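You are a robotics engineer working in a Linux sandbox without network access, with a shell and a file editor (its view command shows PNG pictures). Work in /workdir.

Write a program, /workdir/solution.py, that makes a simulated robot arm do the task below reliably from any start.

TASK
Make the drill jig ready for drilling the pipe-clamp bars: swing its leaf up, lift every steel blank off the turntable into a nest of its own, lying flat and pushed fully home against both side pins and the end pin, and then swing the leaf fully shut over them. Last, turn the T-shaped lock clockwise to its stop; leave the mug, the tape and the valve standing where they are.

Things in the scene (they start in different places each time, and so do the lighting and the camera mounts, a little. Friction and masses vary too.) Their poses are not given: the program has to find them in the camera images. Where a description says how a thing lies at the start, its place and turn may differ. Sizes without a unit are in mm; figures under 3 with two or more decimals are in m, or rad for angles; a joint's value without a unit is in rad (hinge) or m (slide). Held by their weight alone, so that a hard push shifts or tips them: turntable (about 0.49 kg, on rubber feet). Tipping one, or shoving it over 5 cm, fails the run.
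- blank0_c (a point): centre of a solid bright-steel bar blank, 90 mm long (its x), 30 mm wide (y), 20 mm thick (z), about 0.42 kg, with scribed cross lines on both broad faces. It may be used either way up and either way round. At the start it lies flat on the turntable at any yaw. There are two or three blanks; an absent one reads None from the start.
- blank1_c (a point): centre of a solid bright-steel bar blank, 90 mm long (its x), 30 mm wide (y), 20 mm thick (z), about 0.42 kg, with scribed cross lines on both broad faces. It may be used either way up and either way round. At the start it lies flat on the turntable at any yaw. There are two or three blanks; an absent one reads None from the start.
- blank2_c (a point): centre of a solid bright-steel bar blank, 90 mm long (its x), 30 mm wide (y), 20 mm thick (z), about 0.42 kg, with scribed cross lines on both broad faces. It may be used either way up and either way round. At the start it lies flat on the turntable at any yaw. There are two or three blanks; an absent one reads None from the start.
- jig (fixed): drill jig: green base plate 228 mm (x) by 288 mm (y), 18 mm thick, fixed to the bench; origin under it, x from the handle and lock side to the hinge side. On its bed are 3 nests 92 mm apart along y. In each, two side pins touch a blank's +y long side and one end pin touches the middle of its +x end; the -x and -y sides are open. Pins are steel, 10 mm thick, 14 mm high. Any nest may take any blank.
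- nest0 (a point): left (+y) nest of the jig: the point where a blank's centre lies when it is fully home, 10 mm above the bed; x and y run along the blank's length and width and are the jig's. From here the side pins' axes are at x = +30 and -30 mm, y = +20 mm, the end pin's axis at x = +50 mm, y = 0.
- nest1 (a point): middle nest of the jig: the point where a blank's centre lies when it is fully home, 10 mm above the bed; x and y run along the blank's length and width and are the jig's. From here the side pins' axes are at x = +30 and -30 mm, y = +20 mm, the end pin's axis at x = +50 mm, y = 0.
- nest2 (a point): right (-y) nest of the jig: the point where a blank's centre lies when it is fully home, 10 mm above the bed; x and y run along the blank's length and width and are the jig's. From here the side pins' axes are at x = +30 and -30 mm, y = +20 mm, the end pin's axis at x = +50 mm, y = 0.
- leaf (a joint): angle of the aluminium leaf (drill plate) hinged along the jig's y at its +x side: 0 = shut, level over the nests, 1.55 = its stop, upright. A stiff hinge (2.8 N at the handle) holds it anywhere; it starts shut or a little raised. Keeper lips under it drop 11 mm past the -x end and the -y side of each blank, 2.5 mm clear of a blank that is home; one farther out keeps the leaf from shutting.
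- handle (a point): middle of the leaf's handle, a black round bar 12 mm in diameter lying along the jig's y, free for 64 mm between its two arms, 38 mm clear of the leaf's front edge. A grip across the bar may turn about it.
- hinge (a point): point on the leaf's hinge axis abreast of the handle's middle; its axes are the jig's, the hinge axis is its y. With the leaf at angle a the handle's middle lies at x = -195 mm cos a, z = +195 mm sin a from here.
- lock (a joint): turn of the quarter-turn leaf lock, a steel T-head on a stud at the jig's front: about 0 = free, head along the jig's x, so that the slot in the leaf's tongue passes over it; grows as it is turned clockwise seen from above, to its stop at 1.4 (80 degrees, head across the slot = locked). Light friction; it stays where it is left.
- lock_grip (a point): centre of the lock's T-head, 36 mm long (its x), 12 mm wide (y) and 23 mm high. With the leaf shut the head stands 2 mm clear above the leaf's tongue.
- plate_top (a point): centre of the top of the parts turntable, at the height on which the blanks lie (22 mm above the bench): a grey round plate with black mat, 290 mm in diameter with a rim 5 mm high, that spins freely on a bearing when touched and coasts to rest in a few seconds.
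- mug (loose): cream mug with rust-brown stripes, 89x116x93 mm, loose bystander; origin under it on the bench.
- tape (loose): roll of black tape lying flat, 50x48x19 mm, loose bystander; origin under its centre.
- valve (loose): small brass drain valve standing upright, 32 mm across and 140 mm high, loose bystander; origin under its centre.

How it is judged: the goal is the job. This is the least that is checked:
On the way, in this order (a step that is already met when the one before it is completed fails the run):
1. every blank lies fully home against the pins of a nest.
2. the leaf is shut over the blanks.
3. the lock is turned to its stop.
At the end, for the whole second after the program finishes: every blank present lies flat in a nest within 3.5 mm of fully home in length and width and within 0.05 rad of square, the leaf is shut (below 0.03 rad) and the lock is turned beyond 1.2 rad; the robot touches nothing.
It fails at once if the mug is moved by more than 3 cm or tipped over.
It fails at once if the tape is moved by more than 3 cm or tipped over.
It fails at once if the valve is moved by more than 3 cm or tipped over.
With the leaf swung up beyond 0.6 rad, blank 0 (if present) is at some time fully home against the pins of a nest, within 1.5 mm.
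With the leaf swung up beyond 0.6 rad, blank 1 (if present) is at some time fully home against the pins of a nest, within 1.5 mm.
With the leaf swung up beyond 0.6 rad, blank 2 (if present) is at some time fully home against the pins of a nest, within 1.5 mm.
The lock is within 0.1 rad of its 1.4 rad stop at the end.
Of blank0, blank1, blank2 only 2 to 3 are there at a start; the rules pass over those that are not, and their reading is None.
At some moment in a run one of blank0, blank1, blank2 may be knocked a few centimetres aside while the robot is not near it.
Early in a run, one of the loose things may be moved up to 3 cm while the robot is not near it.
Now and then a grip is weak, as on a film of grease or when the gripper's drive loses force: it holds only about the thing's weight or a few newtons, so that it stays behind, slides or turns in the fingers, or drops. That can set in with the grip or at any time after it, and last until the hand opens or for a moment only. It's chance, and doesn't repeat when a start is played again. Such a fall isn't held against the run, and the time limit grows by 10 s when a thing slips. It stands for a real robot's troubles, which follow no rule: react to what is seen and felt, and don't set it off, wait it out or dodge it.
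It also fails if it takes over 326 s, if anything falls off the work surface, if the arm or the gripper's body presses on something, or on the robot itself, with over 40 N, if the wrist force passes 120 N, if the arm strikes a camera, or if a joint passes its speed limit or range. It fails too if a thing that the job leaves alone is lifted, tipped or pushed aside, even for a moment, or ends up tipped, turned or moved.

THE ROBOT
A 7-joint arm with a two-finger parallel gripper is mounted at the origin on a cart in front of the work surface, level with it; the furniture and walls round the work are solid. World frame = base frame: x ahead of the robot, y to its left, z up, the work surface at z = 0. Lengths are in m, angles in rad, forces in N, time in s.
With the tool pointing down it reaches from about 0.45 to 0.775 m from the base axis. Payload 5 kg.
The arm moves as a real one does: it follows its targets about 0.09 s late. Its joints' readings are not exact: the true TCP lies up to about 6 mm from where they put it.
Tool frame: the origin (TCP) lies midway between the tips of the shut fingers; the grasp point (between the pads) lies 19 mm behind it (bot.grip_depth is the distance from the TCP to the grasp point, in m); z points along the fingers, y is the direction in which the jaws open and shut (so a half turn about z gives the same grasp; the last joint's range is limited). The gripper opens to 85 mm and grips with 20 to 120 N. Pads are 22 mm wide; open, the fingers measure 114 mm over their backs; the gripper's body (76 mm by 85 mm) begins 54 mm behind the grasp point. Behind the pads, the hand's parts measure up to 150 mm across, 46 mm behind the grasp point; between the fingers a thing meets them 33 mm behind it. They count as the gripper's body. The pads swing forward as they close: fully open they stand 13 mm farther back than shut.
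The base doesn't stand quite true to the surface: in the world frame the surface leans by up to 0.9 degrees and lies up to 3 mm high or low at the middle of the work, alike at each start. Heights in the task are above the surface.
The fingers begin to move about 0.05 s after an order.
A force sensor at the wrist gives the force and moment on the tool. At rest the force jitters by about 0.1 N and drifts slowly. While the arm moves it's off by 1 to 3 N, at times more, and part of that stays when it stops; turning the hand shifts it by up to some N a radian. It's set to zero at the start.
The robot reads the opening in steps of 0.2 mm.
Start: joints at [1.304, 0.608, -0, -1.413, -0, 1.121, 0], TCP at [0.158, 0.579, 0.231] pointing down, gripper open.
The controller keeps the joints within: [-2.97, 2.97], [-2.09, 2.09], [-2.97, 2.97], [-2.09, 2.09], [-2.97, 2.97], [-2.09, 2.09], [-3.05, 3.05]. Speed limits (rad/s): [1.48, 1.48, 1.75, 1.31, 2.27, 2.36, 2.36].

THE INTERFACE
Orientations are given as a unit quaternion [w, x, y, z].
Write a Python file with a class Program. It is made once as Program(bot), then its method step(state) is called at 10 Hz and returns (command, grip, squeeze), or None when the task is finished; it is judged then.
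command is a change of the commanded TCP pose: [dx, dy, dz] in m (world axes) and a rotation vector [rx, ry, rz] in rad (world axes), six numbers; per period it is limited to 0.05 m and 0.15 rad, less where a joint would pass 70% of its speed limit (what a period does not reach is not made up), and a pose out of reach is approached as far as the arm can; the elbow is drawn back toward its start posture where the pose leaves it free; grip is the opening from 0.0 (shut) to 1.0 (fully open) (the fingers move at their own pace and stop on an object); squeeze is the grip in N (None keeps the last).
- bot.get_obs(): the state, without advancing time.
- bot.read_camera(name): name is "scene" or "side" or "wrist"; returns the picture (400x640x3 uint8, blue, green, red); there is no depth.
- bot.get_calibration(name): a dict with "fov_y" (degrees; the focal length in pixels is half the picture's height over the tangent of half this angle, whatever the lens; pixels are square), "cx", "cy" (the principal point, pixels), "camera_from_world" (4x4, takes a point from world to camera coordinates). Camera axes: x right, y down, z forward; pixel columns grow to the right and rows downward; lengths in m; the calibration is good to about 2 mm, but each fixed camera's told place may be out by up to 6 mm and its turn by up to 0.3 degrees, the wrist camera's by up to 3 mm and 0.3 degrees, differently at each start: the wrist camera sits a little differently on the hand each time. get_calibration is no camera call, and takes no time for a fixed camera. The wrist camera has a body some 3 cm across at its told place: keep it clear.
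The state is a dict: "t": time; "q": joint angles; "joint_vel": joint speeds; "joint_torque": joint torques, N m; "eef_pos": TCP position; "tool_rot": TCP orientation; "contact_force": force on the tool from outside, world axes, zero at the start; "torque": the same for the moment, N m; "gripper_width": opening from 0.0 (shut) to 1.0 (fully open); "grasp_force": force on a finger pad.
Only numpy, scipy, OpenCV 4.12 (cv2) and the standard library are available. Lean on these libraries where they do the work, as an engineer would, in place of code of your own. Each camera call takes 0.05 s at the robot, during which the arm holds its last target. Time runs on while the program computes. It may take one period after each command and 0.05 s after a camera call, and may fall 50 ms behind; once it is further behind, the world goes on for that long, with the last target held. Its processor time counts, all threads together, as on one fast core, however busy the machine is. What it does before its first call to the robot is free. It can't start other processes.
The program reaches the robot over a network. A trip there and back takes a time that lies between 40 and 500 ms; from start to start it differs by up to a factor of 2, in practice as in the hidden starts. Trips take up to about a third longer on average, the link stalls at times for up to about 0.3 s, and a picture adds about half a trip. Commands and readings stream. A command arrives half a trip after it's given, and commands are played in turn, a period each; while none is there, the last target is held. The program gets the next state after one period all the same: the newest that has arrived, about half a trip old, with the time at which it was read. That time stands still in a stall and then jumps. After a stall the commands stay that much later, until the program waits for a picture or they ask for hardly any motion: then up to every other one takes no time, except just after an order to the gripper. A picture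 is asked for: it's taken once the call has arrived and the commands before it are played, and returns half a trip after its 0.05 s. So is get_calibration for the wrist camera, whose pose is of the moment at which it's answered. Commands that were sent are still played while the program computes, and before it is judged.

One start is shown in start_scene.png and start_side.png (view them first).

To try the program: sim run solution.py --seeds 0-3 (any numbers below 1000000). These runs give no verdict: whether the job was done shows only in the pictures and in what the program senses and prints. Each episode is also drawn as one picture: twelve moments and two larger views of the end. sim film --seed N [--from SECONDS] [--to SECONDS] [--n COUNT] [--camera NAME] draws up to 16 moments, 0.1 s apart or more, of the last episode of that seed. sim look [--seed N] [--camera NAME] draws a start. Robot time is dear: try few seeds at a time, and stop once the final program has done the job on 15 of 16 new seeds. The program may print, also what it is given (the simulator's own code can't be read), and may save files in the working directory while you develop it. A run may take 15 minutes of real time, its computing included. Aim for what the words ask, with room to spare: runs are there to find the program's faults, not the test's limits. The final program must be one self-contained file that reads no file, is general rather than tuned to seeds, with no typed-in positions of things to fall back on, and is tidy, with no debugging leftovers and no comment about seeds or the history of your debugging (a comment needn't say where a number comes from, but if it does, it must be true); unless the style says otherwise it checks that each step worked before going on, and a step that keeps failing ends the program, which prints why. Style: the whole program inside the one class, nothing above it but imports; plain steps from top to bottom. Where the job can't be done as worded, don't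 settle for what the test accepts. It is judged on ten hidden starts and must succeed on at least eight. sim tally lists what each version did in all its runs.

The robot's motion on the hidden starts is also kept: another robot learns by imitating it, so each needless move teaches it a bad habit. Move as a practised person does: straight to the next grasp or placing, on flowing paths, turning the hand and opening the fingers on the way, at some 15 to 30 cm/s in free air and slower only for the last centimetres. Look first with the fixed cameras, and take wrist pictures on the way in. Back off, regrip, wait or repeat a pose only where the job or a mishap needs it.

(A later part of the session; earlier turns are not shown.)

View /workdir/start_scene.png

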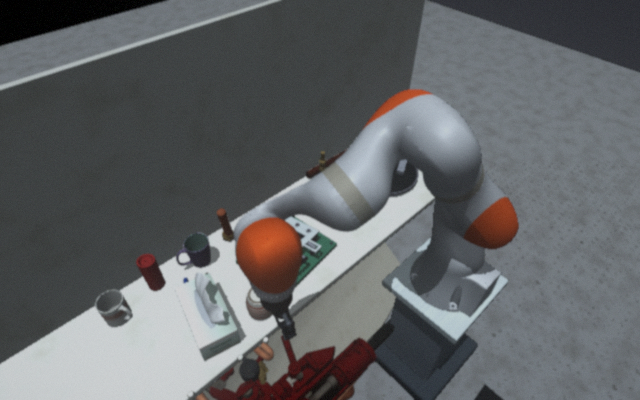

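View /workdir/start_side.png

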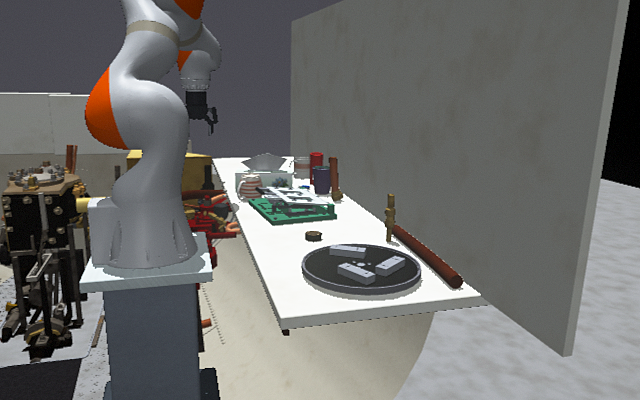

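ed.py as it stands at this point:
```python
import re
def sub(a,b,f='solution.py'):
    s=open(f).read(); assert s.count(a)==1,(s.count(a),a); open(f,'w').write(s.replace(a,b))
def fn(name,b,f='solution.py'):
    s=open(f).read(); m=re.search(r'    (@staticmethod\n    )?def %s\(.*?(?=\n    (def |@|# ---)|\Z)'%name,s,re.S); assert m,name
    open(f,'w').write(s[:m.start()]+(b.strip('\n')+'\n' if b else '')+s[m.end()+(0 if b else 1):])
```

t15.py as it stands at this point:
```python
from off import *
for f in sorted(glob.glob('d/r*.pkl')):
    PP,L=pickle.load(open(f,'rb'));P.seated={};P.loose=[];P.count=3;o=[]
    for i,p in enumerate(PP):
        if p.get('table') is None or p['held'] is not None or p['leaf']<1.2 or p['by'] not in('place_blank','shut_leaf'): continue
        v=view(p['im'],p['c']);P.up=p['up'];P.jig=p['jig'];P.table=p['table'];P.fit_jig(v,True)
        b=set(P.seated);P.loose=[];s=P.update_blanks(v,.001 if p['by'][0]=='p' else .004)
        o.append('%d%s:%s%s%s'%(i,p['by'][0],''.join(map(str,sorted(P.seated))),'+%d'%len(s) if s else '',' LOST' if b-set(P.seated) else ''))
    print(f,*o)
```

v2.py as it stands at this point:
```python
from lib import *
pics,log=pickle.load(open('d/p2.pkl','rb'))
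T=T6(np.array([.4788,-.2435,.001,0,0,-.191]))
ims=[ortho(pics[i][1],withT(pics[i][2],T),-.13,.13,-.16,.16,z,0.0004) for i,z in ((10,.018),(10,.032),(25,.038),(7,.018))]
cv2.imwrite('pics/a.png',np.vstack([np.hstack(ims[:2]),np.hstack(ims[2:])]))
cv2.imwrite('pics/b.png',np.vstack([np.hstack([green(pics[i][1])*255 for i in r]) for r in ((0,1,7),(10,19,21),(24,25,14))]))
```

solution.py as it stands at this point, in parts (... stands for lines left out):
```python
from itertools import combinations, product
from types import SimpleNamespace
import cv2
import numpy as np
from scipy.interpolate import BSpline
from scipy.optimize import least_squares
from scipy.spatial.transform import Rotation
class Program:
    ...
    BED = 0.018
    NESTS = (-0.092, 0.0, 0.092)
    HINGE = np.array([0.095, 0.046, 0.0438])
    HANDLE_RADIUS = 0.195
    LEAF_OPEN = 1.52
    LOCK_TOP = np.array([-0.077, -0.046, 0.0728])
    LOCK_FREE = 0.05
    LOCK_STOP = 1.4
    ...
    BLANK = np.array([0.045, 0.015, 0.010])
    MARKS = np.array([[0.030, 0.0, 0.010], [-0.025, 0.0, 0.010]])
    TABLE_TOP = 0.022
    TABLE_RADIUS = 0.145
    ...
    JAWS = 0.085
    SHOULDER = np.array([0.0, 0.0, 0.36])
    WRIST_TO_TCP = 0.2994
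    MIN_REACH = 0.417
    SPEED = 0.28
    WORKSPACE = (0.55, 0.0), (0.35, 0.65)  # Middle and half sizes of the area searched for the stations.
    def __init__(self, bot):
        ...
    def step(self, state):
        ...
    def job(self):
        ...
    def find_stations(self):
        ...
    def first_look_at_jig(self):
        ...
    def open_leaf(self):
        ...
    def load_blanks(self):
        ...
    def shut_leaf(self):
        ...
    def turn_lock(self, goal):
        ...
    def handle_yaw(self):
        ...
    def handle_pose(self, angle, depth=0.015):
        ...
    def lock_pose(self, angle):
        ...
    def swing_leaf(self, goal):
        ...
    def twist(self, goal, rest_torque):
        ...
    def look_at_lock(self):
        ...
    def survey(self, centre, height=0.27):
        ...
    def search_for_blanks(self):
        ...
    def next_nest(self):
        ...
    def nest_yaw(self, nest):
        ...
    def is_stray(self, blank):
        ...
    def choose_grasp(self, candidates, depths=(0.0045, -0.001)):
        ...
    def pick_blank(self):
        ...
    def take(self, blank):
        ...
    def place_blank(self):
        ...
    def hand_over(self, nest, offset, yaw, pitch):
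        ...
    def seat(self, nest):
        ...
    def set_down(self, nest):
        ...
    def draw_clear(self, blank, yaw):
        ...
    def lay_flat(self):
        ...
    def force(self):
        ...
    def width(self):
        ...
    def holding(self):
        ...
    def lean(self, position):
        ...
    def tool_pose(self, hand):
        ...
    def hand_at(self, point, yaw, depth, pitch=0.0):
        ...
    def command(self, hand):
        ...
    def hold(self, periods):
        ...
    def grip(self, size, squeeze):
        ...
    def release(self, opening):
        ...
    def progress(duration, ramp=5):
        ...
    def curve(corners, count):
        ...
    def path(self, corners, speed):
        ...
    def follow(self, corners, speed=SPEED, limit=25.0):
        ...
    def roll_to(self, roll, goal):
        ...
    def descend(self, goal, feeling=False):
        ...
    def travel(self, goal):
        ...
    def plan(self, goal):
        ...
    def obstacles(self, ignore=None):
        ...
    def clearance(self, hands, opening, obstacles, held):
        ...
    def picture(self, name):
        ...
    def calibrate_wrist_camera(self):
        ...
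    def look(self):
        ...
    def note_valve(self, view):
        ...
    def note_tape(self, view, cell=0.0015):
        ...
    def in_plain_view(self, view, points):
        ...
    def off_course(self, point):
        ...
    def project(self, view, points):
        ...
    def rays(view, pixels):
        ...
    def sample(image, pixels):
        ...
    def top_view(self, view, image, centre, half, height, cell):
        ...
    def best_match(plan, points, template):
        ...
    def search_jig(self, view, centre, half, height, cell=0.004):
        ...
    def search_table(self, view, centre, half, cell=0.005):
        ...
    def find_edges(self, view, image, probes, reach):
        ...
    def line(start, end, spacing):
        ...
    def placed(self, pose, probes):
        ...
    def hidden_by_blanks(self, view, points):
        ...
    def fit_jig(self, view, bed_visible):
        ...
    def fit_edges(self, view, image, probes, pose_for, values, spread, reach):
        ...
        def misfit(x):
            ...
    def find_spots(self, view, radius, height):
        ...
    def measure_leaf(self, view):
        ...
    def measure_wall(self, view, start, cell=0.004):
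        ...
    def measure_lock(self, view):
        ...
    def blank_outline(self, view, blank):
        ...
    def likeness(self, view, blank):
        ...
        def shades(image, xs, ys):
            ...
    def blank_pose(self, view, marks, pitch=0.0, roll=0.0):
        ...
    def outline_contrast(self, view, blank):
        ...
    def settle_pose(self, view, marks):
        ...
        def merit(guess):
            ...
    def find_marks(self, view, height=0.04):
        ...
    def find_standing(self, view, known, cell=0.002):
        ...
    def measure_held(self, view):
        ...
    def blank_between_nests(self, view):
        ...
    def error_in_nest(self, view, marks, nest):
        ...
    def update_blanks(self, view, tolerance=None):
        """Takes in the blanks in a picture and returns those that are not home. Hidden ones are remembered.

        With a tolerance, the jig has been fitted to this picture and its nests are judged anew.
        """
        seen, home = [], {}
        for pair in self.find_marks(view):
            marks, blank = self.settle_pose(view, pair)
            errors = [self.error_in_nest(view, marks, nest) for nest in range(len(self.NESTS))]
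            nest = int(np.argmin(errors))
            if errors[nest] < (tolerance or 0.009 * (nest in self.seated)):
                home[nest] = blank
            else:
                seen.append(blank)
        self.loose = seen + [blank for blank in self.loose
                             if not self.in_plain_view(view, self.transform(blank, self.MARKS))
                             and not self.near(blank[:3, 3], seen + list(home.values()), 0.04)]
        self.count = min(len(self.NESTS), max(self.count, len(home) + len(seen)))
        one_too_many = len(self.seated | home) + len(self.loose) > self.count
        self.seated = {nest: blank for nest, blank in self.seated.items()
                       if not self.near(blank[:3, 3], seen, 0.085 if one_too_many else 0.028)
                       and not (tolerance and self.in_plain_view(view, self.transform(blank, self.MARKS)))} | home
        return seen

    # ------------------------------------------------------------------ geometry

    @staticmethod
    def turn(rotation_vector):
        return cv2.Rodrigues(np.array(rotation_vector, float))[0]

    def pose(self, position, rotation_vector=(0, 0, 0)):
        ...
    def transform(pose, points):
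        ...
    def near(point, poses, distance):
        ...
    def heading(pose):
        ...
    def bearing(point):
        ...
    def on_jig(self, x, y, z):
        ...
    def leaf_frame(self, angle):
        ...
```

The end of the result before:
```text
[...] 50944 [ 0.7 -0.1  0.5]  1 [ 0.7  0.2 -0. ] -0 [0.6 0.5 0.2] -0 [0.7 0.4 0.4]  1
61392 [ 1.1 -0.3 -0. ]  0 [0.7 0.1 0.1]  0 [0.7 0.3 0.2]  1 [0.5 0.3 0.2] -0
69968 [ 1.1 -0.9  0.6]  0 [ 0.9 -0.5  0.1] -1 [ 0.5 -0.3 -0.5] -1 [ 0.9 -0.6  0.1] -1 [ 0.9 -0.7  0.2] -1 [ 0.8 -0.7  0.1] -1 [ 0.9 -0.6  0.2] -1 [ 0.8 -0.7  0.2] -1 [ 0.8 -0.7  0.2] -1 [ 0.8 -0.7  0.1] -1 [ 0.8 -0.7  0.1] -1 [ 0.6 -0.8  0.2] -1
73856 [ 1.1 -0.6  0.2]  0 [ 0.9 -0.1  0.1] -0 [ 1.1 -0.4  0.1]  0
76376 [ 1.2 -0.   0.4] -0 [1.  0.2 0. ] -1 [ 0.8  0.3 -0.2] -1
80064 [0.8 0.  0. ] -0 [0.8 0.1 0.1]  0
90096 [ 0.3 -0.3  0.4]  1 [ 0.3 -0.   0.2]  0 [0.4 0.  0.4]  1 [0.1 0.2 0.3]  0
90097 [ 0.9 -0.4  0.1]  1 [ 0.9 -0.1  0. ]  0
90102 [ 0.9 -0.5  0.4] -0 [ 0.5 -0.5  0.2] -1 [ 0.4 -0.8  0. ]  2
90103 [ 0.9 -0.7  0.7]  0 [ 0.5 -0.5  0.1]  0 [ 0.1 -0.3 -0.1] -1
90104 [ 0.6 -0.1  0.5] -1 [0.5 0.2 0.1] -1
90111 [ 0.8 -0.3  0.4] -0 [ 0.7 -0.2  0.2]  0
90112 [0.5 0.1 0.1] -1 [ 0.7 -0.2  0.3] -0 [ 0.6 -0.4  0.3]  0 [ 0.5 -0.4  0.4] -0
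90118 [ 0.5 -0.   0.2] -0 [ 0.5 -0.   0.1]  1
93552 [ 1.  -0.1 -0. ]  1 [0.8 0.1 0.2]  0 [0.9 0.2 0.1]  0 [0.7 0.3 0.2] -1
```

```bash
cd /workdir && awk 'length>120{print FNR": "length}' solution.py; md5sum solution.py; sim run solution.py --seeds 44-51 | grep -v drawn
```

```text
76ea0609fb99470a3e079acc646c7c93  solution.py
seed 44: ran (46.62 s, 0.62 s of it while the program computed)
  peaks (forces smoothed over 0.04 s; joint_speed as a share of its limit): {'wrist_N': 29.78, 'joint_speed': 0.52}
  printed:
    Done: 2 blanks home, leaf shut and locked.
seed 45: ran (55.25 s, 0.68 s of it while the program computed)
  peaks (forces smoothed over 0.04 s; joint_speed as a share of its limit): {'wrist_N': 45.82, 'joint_speed': 0.52}
  printed:
    Done: 3 blanks home, leaf shut and locked.
seed 46: ran (65.01 s, 0.81 s of it while the program computed)
  peaks (forces smoothed over 0.04 s; joint_speed as a share of its limit): {'wrist_N': 64.68, 'joint_speed': 0.53}
  printed:
    The blank is not square in the fingers; setting it down.
    The blank is not home yet; taking it again.
    The blank is not square in the fingers; setting it down.
    The blank is not home yet; taking it again.
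    Done: 2 blanks home, leaf shut and locked.
seed 47: ran (60.76 s, 0.92 s of it while the program computed)
  peaks (forces smoothed over 0.04 s; joint_speed as a share of its limit): {'wrist_N': 50.36, 'joint_speed': 0.55}
  printed:
    Done: 3 blanks home, leaf shut and locked.
seed 48: ran (67.87 s, 1.38 s of it while the program computed)
  peaks (forces smoothed over 0.04 s; joint_speed as a share of its limit): {'wrist_N': 56.72, 'joint_speed': 0.53}
  printed:
    The blank is not square in the fingers; setting it down.
    The blank is not home yet; taking it again.
    Done: 3 blanks home, leaf shut and locked.
seed 49: ran (46.77 s, 0.57 s of it while the program computed)
  peaks (forces smoothed over 0.04 s; joint_speed as a share of its limit): {'wrist_N': 35.88, 'joint_speed': 0.53}
  printed:
    Done: 2 blanks home, leaf shut and locked.
seed 50: ran (57.64 s, 0.78 s of it while the program computed)
  peaks (forces smoothed over 0.04 s; joint_speed as a share of its limit): {'wrist_N': 64.27, 'joint_speed': 0.53}
  printed:
    Done: 3 blanks home, leaf shut and locked.
seed 51: ran (45.76 s, 0.57 s of it while the program computed)
  peaks (forces smoothed over 0.04 s; joint_speed as a share of its limit): {'wrist_N': 31.09, 'joint_speed': 0.52}
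  printed:
    Done: 2 blanks home, leaf shut and locked.
8 run
```

```bash
cd /workdir && sim film --seed 46 --from 11 --to 43 --n 16 --camera wrist; sim film --seed 48 --from 11 --to 48 --n 16 --camera wrist
```

View /workdir/pics/part_13_46.png

View /workdir/pics/part_14_48.png

```text
picture: /workdir/pics/part_13_46.png
picture: /workdir/pics/part_14_48.png
```

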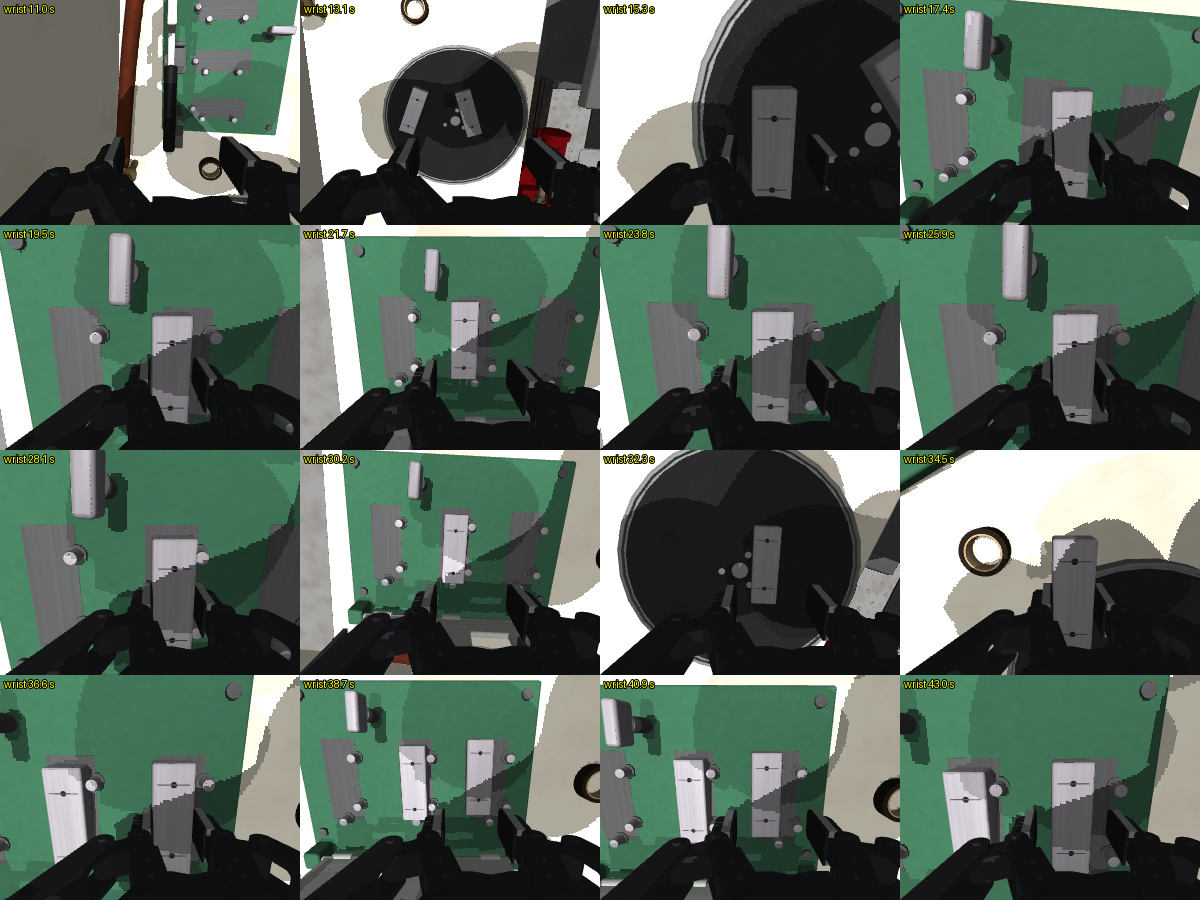

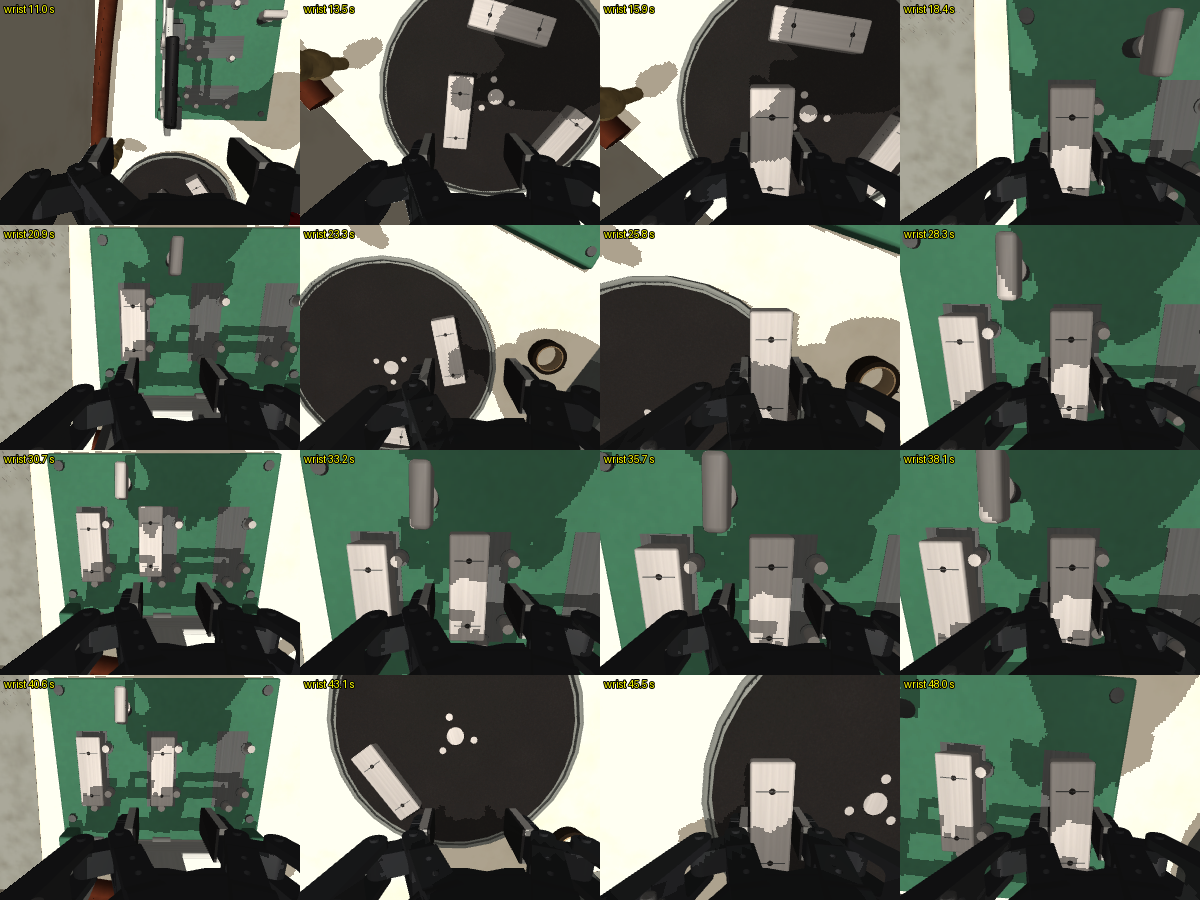

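```bash
cd /workdir && sim run solution.py --seeds 52-59 | grep -v drawn; sim tally | tail -4; python3 - <<'EOF'
import cv2,glob,numpy as np,os
ims=[]
for s in range(44,60):
    f=max(glob.glob('pics/film_*_%d.png'%s),key=os.path.getmtime);im=cv2.imread(f)[675:]
    im=cv2.resize(np.hstack([im[:,:520],im[150:400,780:1100].repeat(2,0).repeat(2,1)[:450,:560]]),None,fx=.46,fy=.46,interpolation=cv2.INTER_AREA);cv2.putText(im,str(s),(5,200),0,.7,(0,255,255),2);ims.append(im)
cv2.imwrite('pics/a.png',np.vstack([np.hstack(ims[i:i+4]) for i in range(0,16,4)]))
EOF
```

View /workdir/pics/a.png

```text
seed 52: ran (46.74 s, 0.63 s of it while the program computed)
  peaks (forces smoothed over 0.04 s; joint_speed as a share of its limit): {'wrist_N': 30.73, 'joint_speed': 0.55}
  printed:
    Done: 2 blanks home, leaf shut and locked.
seed 53: ran (57.41 s, 0.87 s of it while the program computed)
  peaks (forces smoothed over 0.04 s; joint_speed as a share of its limit): {'wrist_N': 44.26, 'joint_speed': 0.51}
  printed:
    Done: 3 blanks home, leaf shut and locked.
seed 54: ran (105.14 s, 2.03 s of it while the program computed)
  peaks (forces smoothed over 0.04 s; joint_speed as a share of its limit): {'wrist_N': 114.09, 'joint_speed': 0.54}
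  printed:
    A blank has left its nest; putting it back.
    The blank is not home yet; taking it again.
    Missed the blank; looking again.
    There is no room for the fingers beside a blank; drawing it clear.
    The blank is not square in the fingers; setting it down.
    The blank is not home yet; taking it again.
    Done: 2 blanks home, leaf shut and locked.
seed 55: ran (54.43 s, 0.7 s of it while the program computed)
  peaks (forces smoothed over 0.04 s; joint_speed as a share of its limit): {'wrist_N': 84.99, 'joint_speed': 0.52}
  printed:
    The blank is not square in the fingers; setting it down.
    The blank is not home yet; taking it again.
    Done: 2 blanks home, leaf shut and locked.
seed 56: ran (44.83 s, 0.64 s of it while the program computed)
  peaks (forces smoothed over 0.04 s; joint_speed as a share of its limit): {'wrist_N': 36.89, 'joint_speed': 0.53}
  printed:
    Done: 2 blanks home, leaf shut and locked.
seed 57: ran (106.46 s, 1.88 s of it while the program computed)
  peaks (forces smoothed over 0.04 s; joint_speed as a share of its limit): {'wrist_N': 43.68, 'joint_speed': 0.56}
  printed:
    The blank slipped out of the fingers; looking for it.
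    A blank is in the leaf's way; opening it again.
    The blank is not square in the fingers; setting it down.
    The blank is not home yet; taking it again.
    Done: 3 blanks home, leaf shut and locked.
seed 58: ran (58.94 s, 0.59 s of it while the program computed)
  peaks (forces smoothed over 0.04 s; joint_speed as a share of its limit): {'wrist_N': 54.75, 'joint_speed': 0.49}
  printed:
    Done: 3 blanks home, leaf shut and locked.
seed 59: ran (56.61 s, 0.89 s of it while the program computed)
  peaks (forces smoothed over 0.04 s; joint_speed as a share of its limit): {'wrist_N': 56.56, 'joint_speed': 0.5}
  printed:
    Done: 3 blanks home, leaf shut and locked.
8 run
version 19, dev.py: 1 runs, on seeds 32; peak wrist force 59 N, highest fall 0 mm, largest shift of a thing to be left alone 0 mm
version 20, solution.py: 8 runs, on seeds 36-43; peak wrist force 59 N, highest fall 3 mm, largest shift of a thing to be left alone 0 mm
version 21, dev.py: 1 runs, on seeds 43; peak wrist force 50 N, highest fall 2 mm, largest shift of a thing to be left alone 0 mm
version 22, solution.py as it stands: 16 runs, on seeds 44-59; peak wrist force 114 N, highest fall 1 mm, largest shift of a thing to be left alone 0 mm
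```

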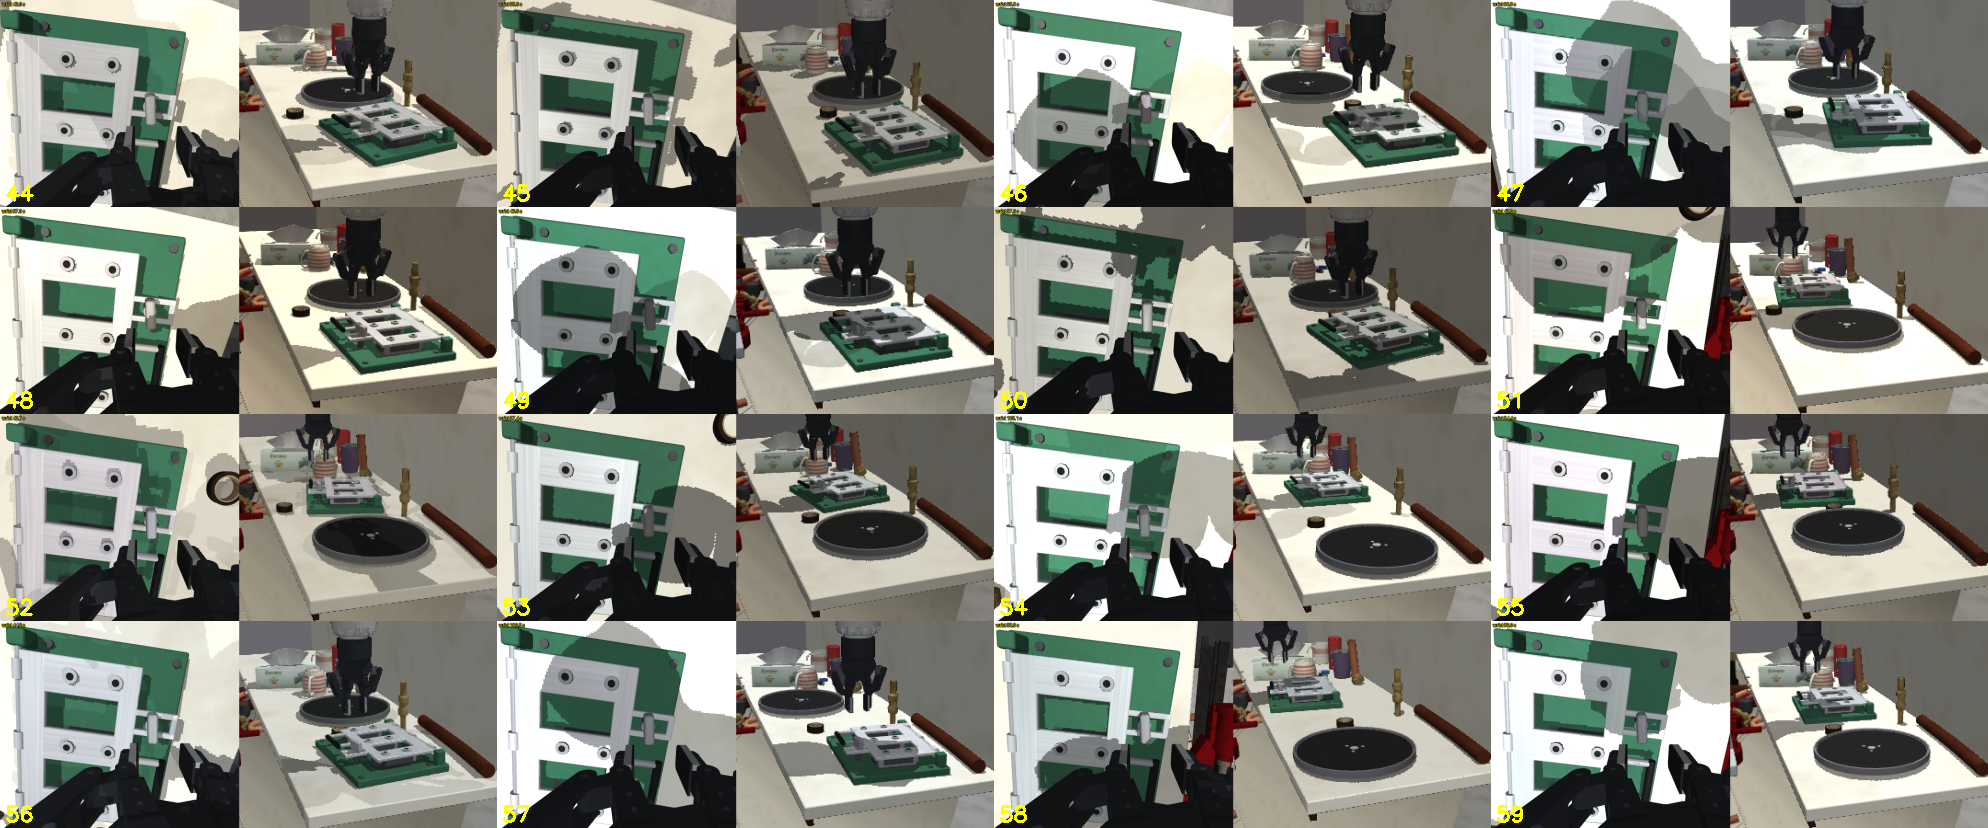

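```bash
cd /workdir && sim film --seed 54 --from 32 --to 88 --n 16 --camera wrist; sim film --seed 57 --from 44 --to 94 --n 16 --camera wrist; md5sum solution.py; grep -n -i "seed\|debug\|open(" solution.py; head -12 solution.py; python3 - <<'EOF'
import re
s=open('/workdir/solution.py').read()
print([n for n in re.findall(r'def (\w+)',s) if len(re.findall(r'\b'+n+r'\b',s))<2],[n for n in set(re.findall(r'^    ([A-Z_]+) =',s,re.M)) if s.count(n)<2], s.count('\n'))
EOF
```

View /workdir/pics/part_15_54.png

View /workdir/pics/part_16_57.png

```text
picture: /workdir/pics/part_15_54.png
picture: /workdir/pics/part_16_57.png
76ea0609fb99470a3e079acc646c7c93  solution.py
from itertools import combinations, product
from types import SimpleNamespace

import cv2
import numpy as np
from scipy.interpolate import BSpline
from scipy.optimize import least_squares
from scipy.spatial.transform import Rotation


class Program:
    """Opens the drill jig, loads every blank, shuts the leaf and locks it.
['__init__', 'step'] [] 1138
```

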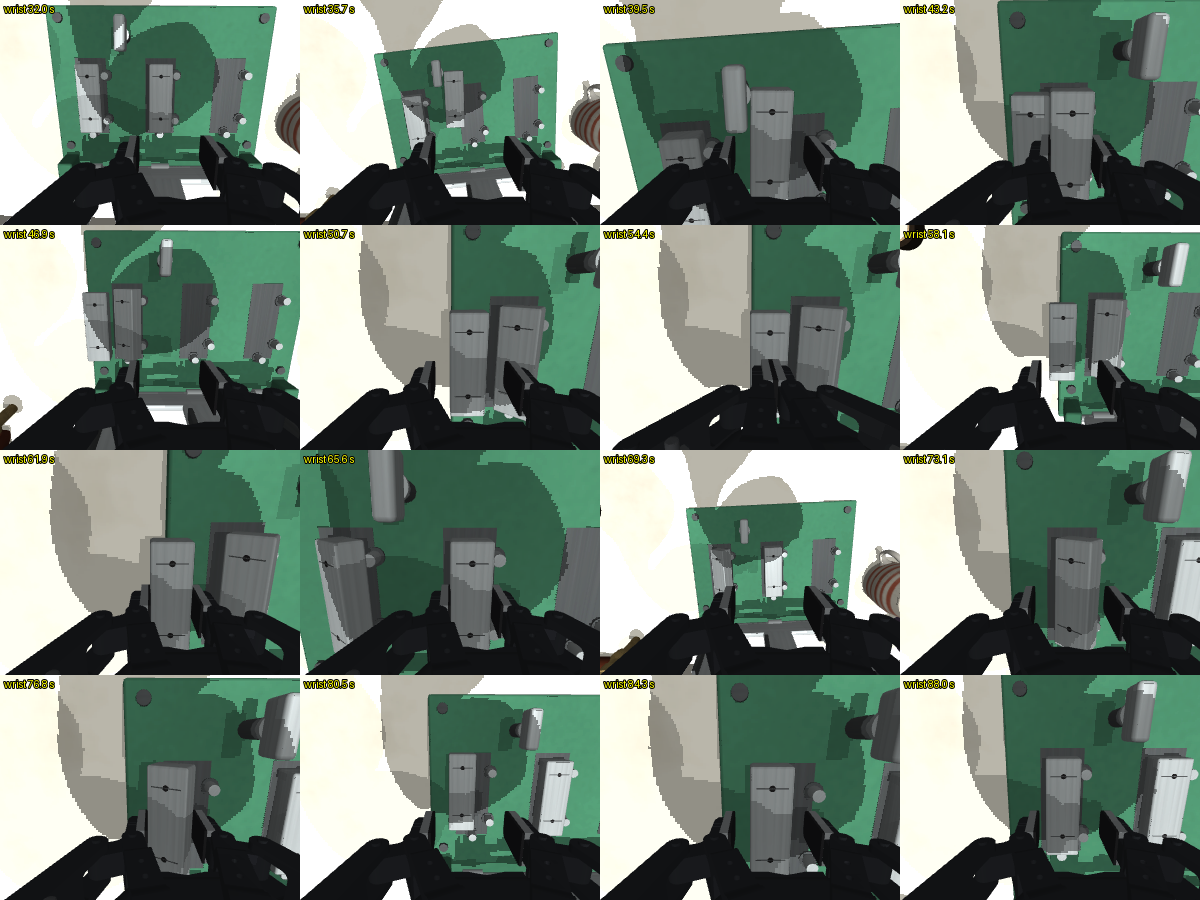

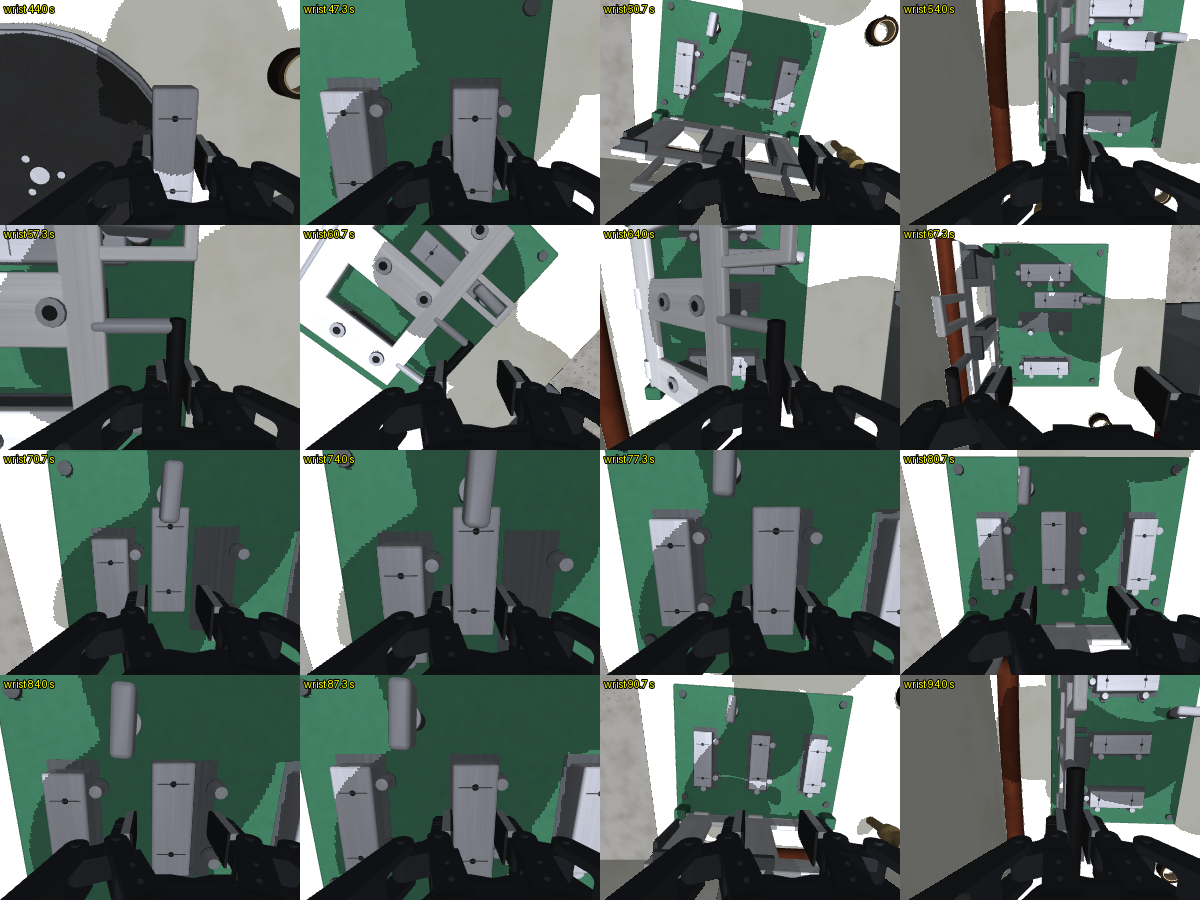

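```bash
cd /workdir && cp solution.py v8.py && cat > e25.py <<'EOF'
from ed import *
sub('''        one_too_many = len(self.seated | home) + len(self.loose) > self.count
''','')
sub('''0.085 if one_too_many else 0.028)
                       and not (tolerance and self.in_plain_view(view, self.transform(blank, self.MARKS)))} | home
''','''0.028)
                       and not (tolerance and self.in_plain_view(view, self.transform(blank, self.MARKS)))} | home
        if len(self.seated) + len(self.loose) > self.count:
            # A loose blank too many has been knocked out of the nearest nest that is hidden.
            gaps = [(np.linalg.norm(blank[:2, 3] - self.seated[nest][:2, 3]), nest)
                    for blank, nest in product(seen, self.seated.keys() - home.keys())]
            if gaps and min(gaps)[0] < 0.085:
                del self.seated[min(gaps)[1]]
''')
EOF
python3 e25.py; sed -n '/def update_blanks/,/return seen/p' solution.py; python3 t15.py; sim run solution.py --seeds 54 | grep -v drawn
```

```text
    def update_blanks(self, view, tolerance=None):
        """Takes in the blanks in a picture and returns those that are not home. Hidden ones are remembered.

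        With a tolerance, the jig has been fitted to this picture and its nests are judged anew.
        """
        seen, home = [], {}
        for pair in self.find_marks(view):
            marks, blank = self.settle_pose(view, pair)
            errors = [self.error_in_nest(view, marks, nest) for nest in range(len(self.NESTS))]
            nest = int(np.argmin(errors))
            if errors[nest] < (tolerance or 0.009 * (nest in self.seated)):
                home[nest] = blank
            else:
                seen.append(blank)
        self.loose = seen + [blank for blank in self.loose
                             if not self.in_plain_view(view, self.transform(blank, self.MARKS))
                             and not self.near(blank[:3, 3], seen + list(home.values()), 0.04)]
        self.count = min(len(self.NESTS), max(self.count, len(home) + len(seen)))
        self.seated = {nest: blank for nest, blank in self.seated.items()
                       if not self.near(blank[:3, 3], seen, 0.028)
                       and not (tolerance and self.in_plain_view(view, self.transform(blank, self.MARKS)))} | home
        if len(self.seated) + len(self.loose) > self.count:
            # A loose blank too many has been knocked out of the nearest nest that is hidden.
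            gaps = [(np.linalg.norm(blank[:2, 3] - self.seated[nest][:2, 3]), nest)
                    for blank, nest in product(seen, self.seated.keys() - home.keys())]
            if gaps and min(gaps)[0] < 0.085:
                del self.seated[min(gaps)[1]]
        return seen
d/r02232.pkl 9p:0 14p:01 21p:01 24p:012 25s:012 31s:012 35s:012
d/r08920.pkl 9p:1 15p:2+1 LOST 18p:12 19s:12
d/r10722.pkl 6p:0 9p:01 10s:01
d/r30368.pkl 9p:1+1 13p:1+1 16p:12 17s:12 20p:12 21s:12
d/r34500.pkl 6p:0 9p:01 14p:012 15s:012
d/r37056.pkl 9p:+1 12p:+1 15p:0 20p:01 23p:01+1 26p:012 27s:012
d/r40928.pkl 7p:0 10p:01 13p:02+1 LOST 18p:02+1 21p:02+1 24p:012 25s:012
d/r50944.pkl 9p:+1 12p:0 18p:01 24p:012 25s:012
d/r61392.pkl 7p:0 10p:01 11s:0+1 LOST 17p:0+1 20p:01 21s:01
d/r69968.pkl 7p:0 10p:01 13p:02+1 LOST 18p:02+1 21p:02+1 24p:02+1 29p:02+1 32p:02+1 35p:02+1 38p:02+1 41p:02+1 44p:012 45s:012
d/r73856.pkl 11p:0 16p:1+1 LOST 19p:01 20s:01
d/r76376.pkl 7p:0 10p:01 13p:012 14s:012
d/r80064.pkl 10p:0 15p:01 16s:01
d/r90096.pkl 7p:0 10p:01 13p:012 14s:01+1 LOST 20p:012 21s:012
d/r90097.pkl 7p:0 10p:01 11s:01
d/r90102.pkl 7p:0 10p:01 13p:012 14s:012
d/r90103.pkl 7p:0 10p:01 13p:012 14s:012
d/r90104.pkl 7p:0 11p:01 16p:012
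d/r90111.pkl 7p:0 10p:01 11s:01
d/r90112.pkl 7p:1 12p:1+1 15p:1+1 18p:01
d/r90118.pkl 7p:0 10p:01 11s:01
d/r91256.pkl
d/r93552.pkl 7p:0 10p:01 13p:02+1 LOST 17p:012 18s:012
seed 54: ran (62.03 s, 0.83 s of it while the program computed)
  peaks (forces smoothed over 0.04 s; joint_speed as a share of its limit): {'wrist_N': 39.67, 'joint_speed': 0.54}
  printed:
    A blank has left its nest; putting it back.
    Done: 2 blanks home, leaf shut and locked.
1 run
```

```bash
cd /workdir && md5sum solution.py; sim run solution.py --seeds 60-67 | grep -v drawn
```

```text
6e623ea54692c0e5544d5bcc3e8b5e29  solution.py
seed 60: ran (65.16 s, 0.45 s of it while the program computed)
  peaks (forces smoothed over 0.04 s; joint_speed as a share of its limit): {'wrist_N': 87.12, 'joint_speed': 0.54}
  printed:
    The blank slipped out of the fingers; looking for it.
    The blank is not square in the fingers; setting it down.
    The blank is not home yet; taking it again.
    Done: 2 blanks home, leaf shut and locked.
seed 61: ran (46.8 s, 0.57 s of it while the program computed)
  peaks (forces smoothed over 0.04 s; joint_speed as a share of its limit): {'wrist_N': 58.01, 'joint_speed': 0.53}
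  printed:
    Done: 2 blanks home, leaf shut and locked.
seed 62: ran (55.22 s, 0.72 s of it while the program computed)
  peaks (forces smoothed over 0.04 s; joint_speed as a share of its limit): {'wrist_N': 59.82, 'joint_speed': 0.53}
  printed:
    Done: 3 blanks home, leaf shut and locked.
seed 63: ran (69.8 s, 0.88 s of it while the program computed)
  peaks (forces smoothed over 0.04 s; joint_speed as a share of its limit): {'wrist_N': 75.08, 'joint_speed': 0.58}
  printed:
    A blank is in the leaf's way; opening it again.
    Done: 2 blanks home, leaf shut and locked.
seed 64: ran (57.05 s, 0.72 s of it while the program computed)
  peaks (forces smoothed over 0.04 s; joint_speed as a share of its limit): {'wrist_N': 57.34, 'joint_speed': 0.53}
  printed:
    Done: 3 blanks home, leaf shut and locked.
seed 65: ran (58.51 s, 0.78 s of it while the program computed)
  peaks (forces smoothed over 0.04 s; joint_speed as a share of its limit): {'wrist_N': 64.82, 'joint_speed': 0.5}
  printed:
    Done: 3 blanks home, leaf shut and locked.
seed 66: ran (55.03 s, 0.82 s of it while the program computed)
  peaks (forces smoothed over 0.04 s; joint_speed as a share of its limit): {'wrist_N': 37.02, 'joint_speed': 0.5}
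  printed:
    Done: 3 blanks home, leaf shut and locked.
seed 67: ran (49.04 s, 0.74 s of it while the program computed)
  peaks (forces smoothed over 0.04 s; joint_speed as a share of its limit): {'wrist_N': 64.22, 'joint_speed': 0.56}
  printed:
    Done: 2 blanks home, leaf shut and locked.
8 run
```

```bash
cd /workdir && sim run solution.py --seeds 68-75 | grep -v drawn; sim tally | tail -2; sim film --seed 63 --from 30 --to 62 --n 16 --camera wrist; python3 - <<'EOF'
import cv2,glob,numpy as np,os
ims=[]
for s in range(60,76):
    f=max(glob.glob('pics/film_*_%d.png'%s),key=os.path.getmtime);im=cv2.imread(f)[675:]
    im=cv2.resize(np.hstack([im[:,:520],im[150:400,780:1100].repeat(2,0).repeat(2,1)[:450,:560]]),None,fx=.46,fy=.46,interpolation=cv2.INTER_AREA);cv2.putText(im,str(s),(5,200),0,.7,(0,255,255),2);ims.append(im)
cv2.imwrite('pics/a.png',np.vstack([np.hstack(ims[i:i+4]) for i in range(0,16,4)]))
EOF
```

View /workdir/pics/a.png

View /workdir/pics/part_17_63.png

```text
seed 68: ran (43.96 s, 0.58 s of it while the program computed)
  peaks (forces smoothed over 0.04 s; joint_speed as a share of its limit): {'wrist_N': 37.33, 'joint_speed': 0.52}
  printed:
    Done: 2 blanks home, leaf shut and locked.
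seed 69: ran (60.98 s, 0.86 s of it while the program computed)
  peaks (forces smoothed over 0.04 s; joint_speed as a share of its limit): {'wrist_N': 72.15, 'joint_speed': 0.53}
  printed:
    The blank slipped out of the fingers; looking for it.
    Done: 3 blanks home, leaf shut and locked.
seed 70: ran (57.28 s, 0.75 s of it while the program computed)
  peaks (forces smoothed over 0.04 s; joint_speed as a share of its limit): {'wrist_N': 64.21, 'joint_speed': 0.53}
  printed:
    Done: 3 blanks home, leaf shut and locked.
seed 71: ran (53.67 s, 0.85 s of it while the program computed)
  peaks (forces smoothed over 0.04 s; joint_speed as a share of its limit): {'wrist_N': 56.89, 'joint_speed': 0.53}
  printed:
    Done: 3 blanks home, leaf shut and locked.
seed 72: ran (57.69 s, 0.69 s of it while the program computed)
  peaks (forces smoothed over 0.04 s; joint_speed as a share of its limit): {'wrist_N': 54.15, 'joint_speed': 0.52}
  printed:
    Done: 3 blanks home, leaf shut and locked.
seed 73: ran (50.12 s, 0.57 s of it while the program computed)
  peaks (forces smoothed over 0.04 s; joint_speed as a share of its limit): {'wrist_N': 51.94, 'joint_speed': 0.54}
  printed:
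    A blank is not where it was; looking for it.
    Done: 2 blanks home, leaf shut and locked.
seed 74: ran (86.89 s, 1.05 s of it while the program computed)
  peaks (forces smoothed over 0.04 s; joint_speed as a share of its limit): {'wrist_N': 72.67, 'joint_speed': 0.55}
  printed:
    A blank has left its nest; putting it back.
    The blank is not square in the fingers; setting it down.
    The blank is not home yet; taking it again.
    The blank is not square in the fingers; setting it down.
    The blank is not home yet; taking it again.
    The blank is not home yet; taking it again.
    Done: 2 blanks home, leaf shut and locked.
seed 75: ran (46.52 s, 0.71 s of it while the program computed)
  peaks (forces smoothed over 0.04 s; joint_speed as a share of its limit): {'wrist_N': 47.77, 'joint_speed': 0.53}
  printed:
    Done: 2 blanks home, leaf shut and locked.
8 run
version 22, solution.py: 16 runs, on seeds 44-59; peak wrist force 114 N, highest fall 1 mm, largest shift of a thing to be left alone 0 mm
version 23, solution.py as it stands: 17 runs, on seeds 54,60-75; peak wrist force 87 N, highest fall 1 mm, largest shift of a thing to be left alone 0 mm
picture: /workdir/pics/part_17_63.png
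```

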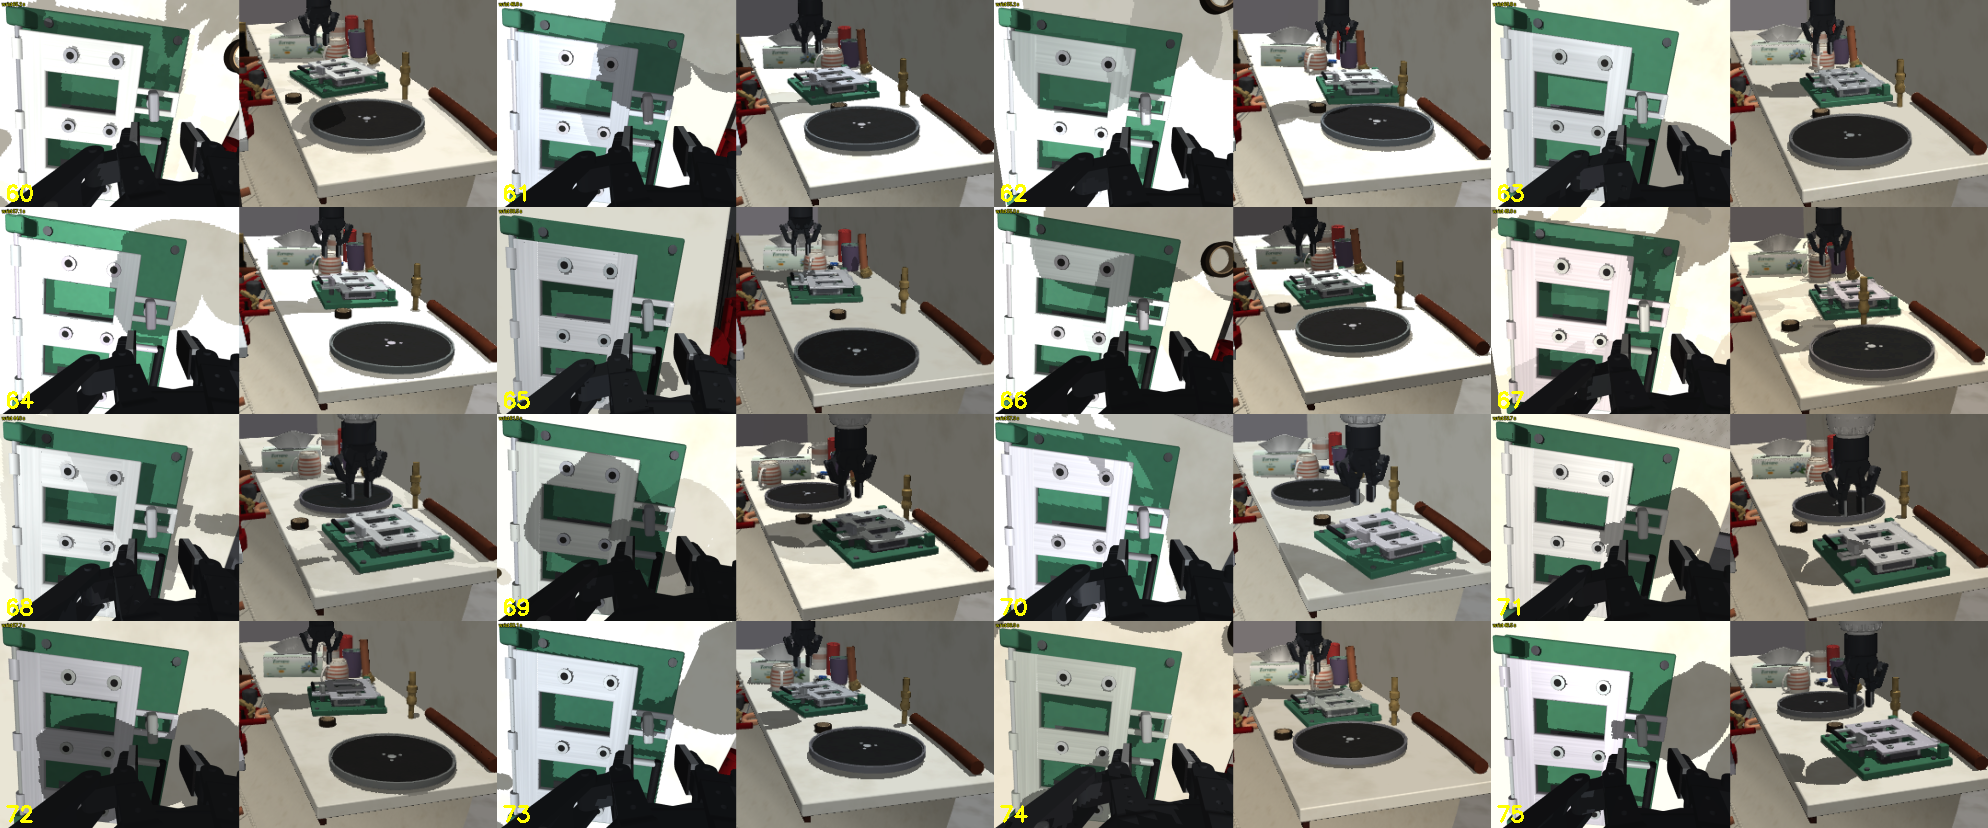

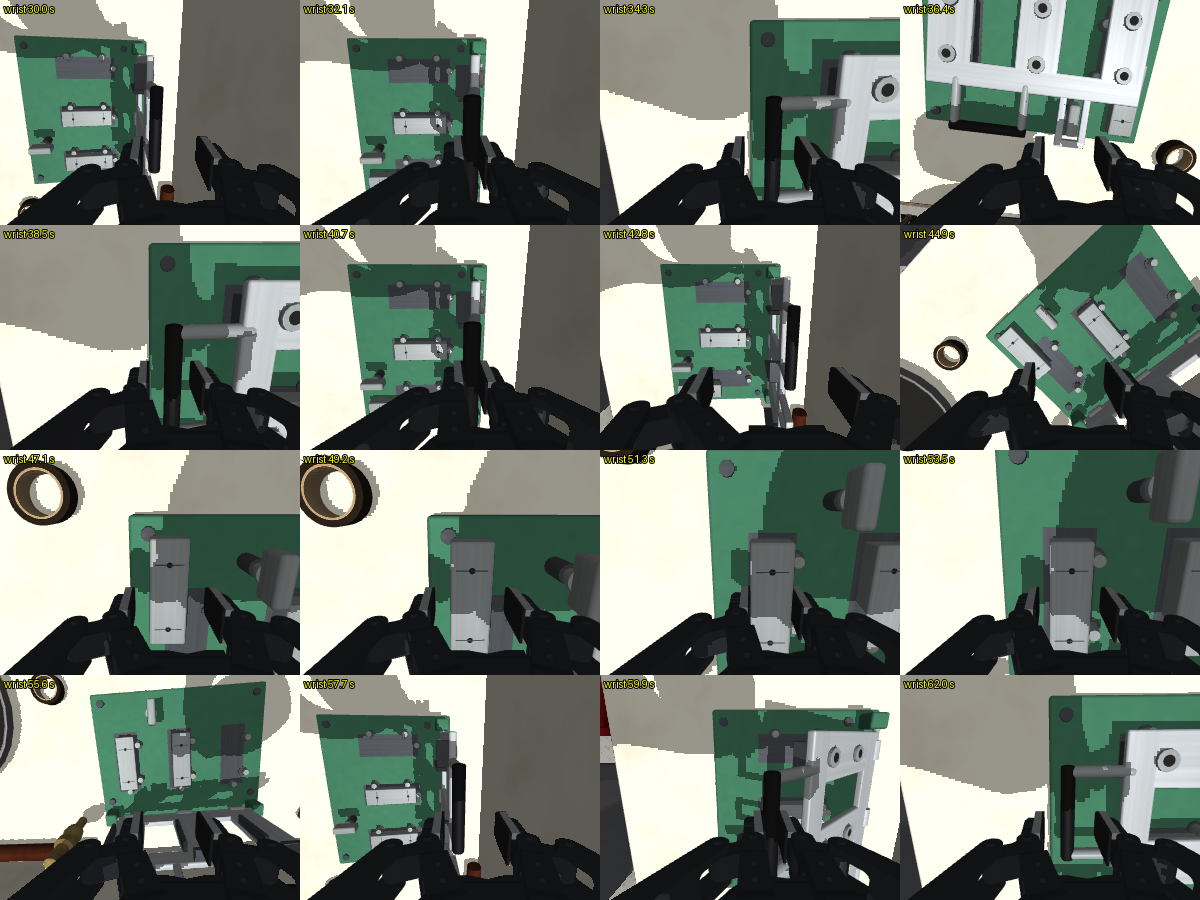

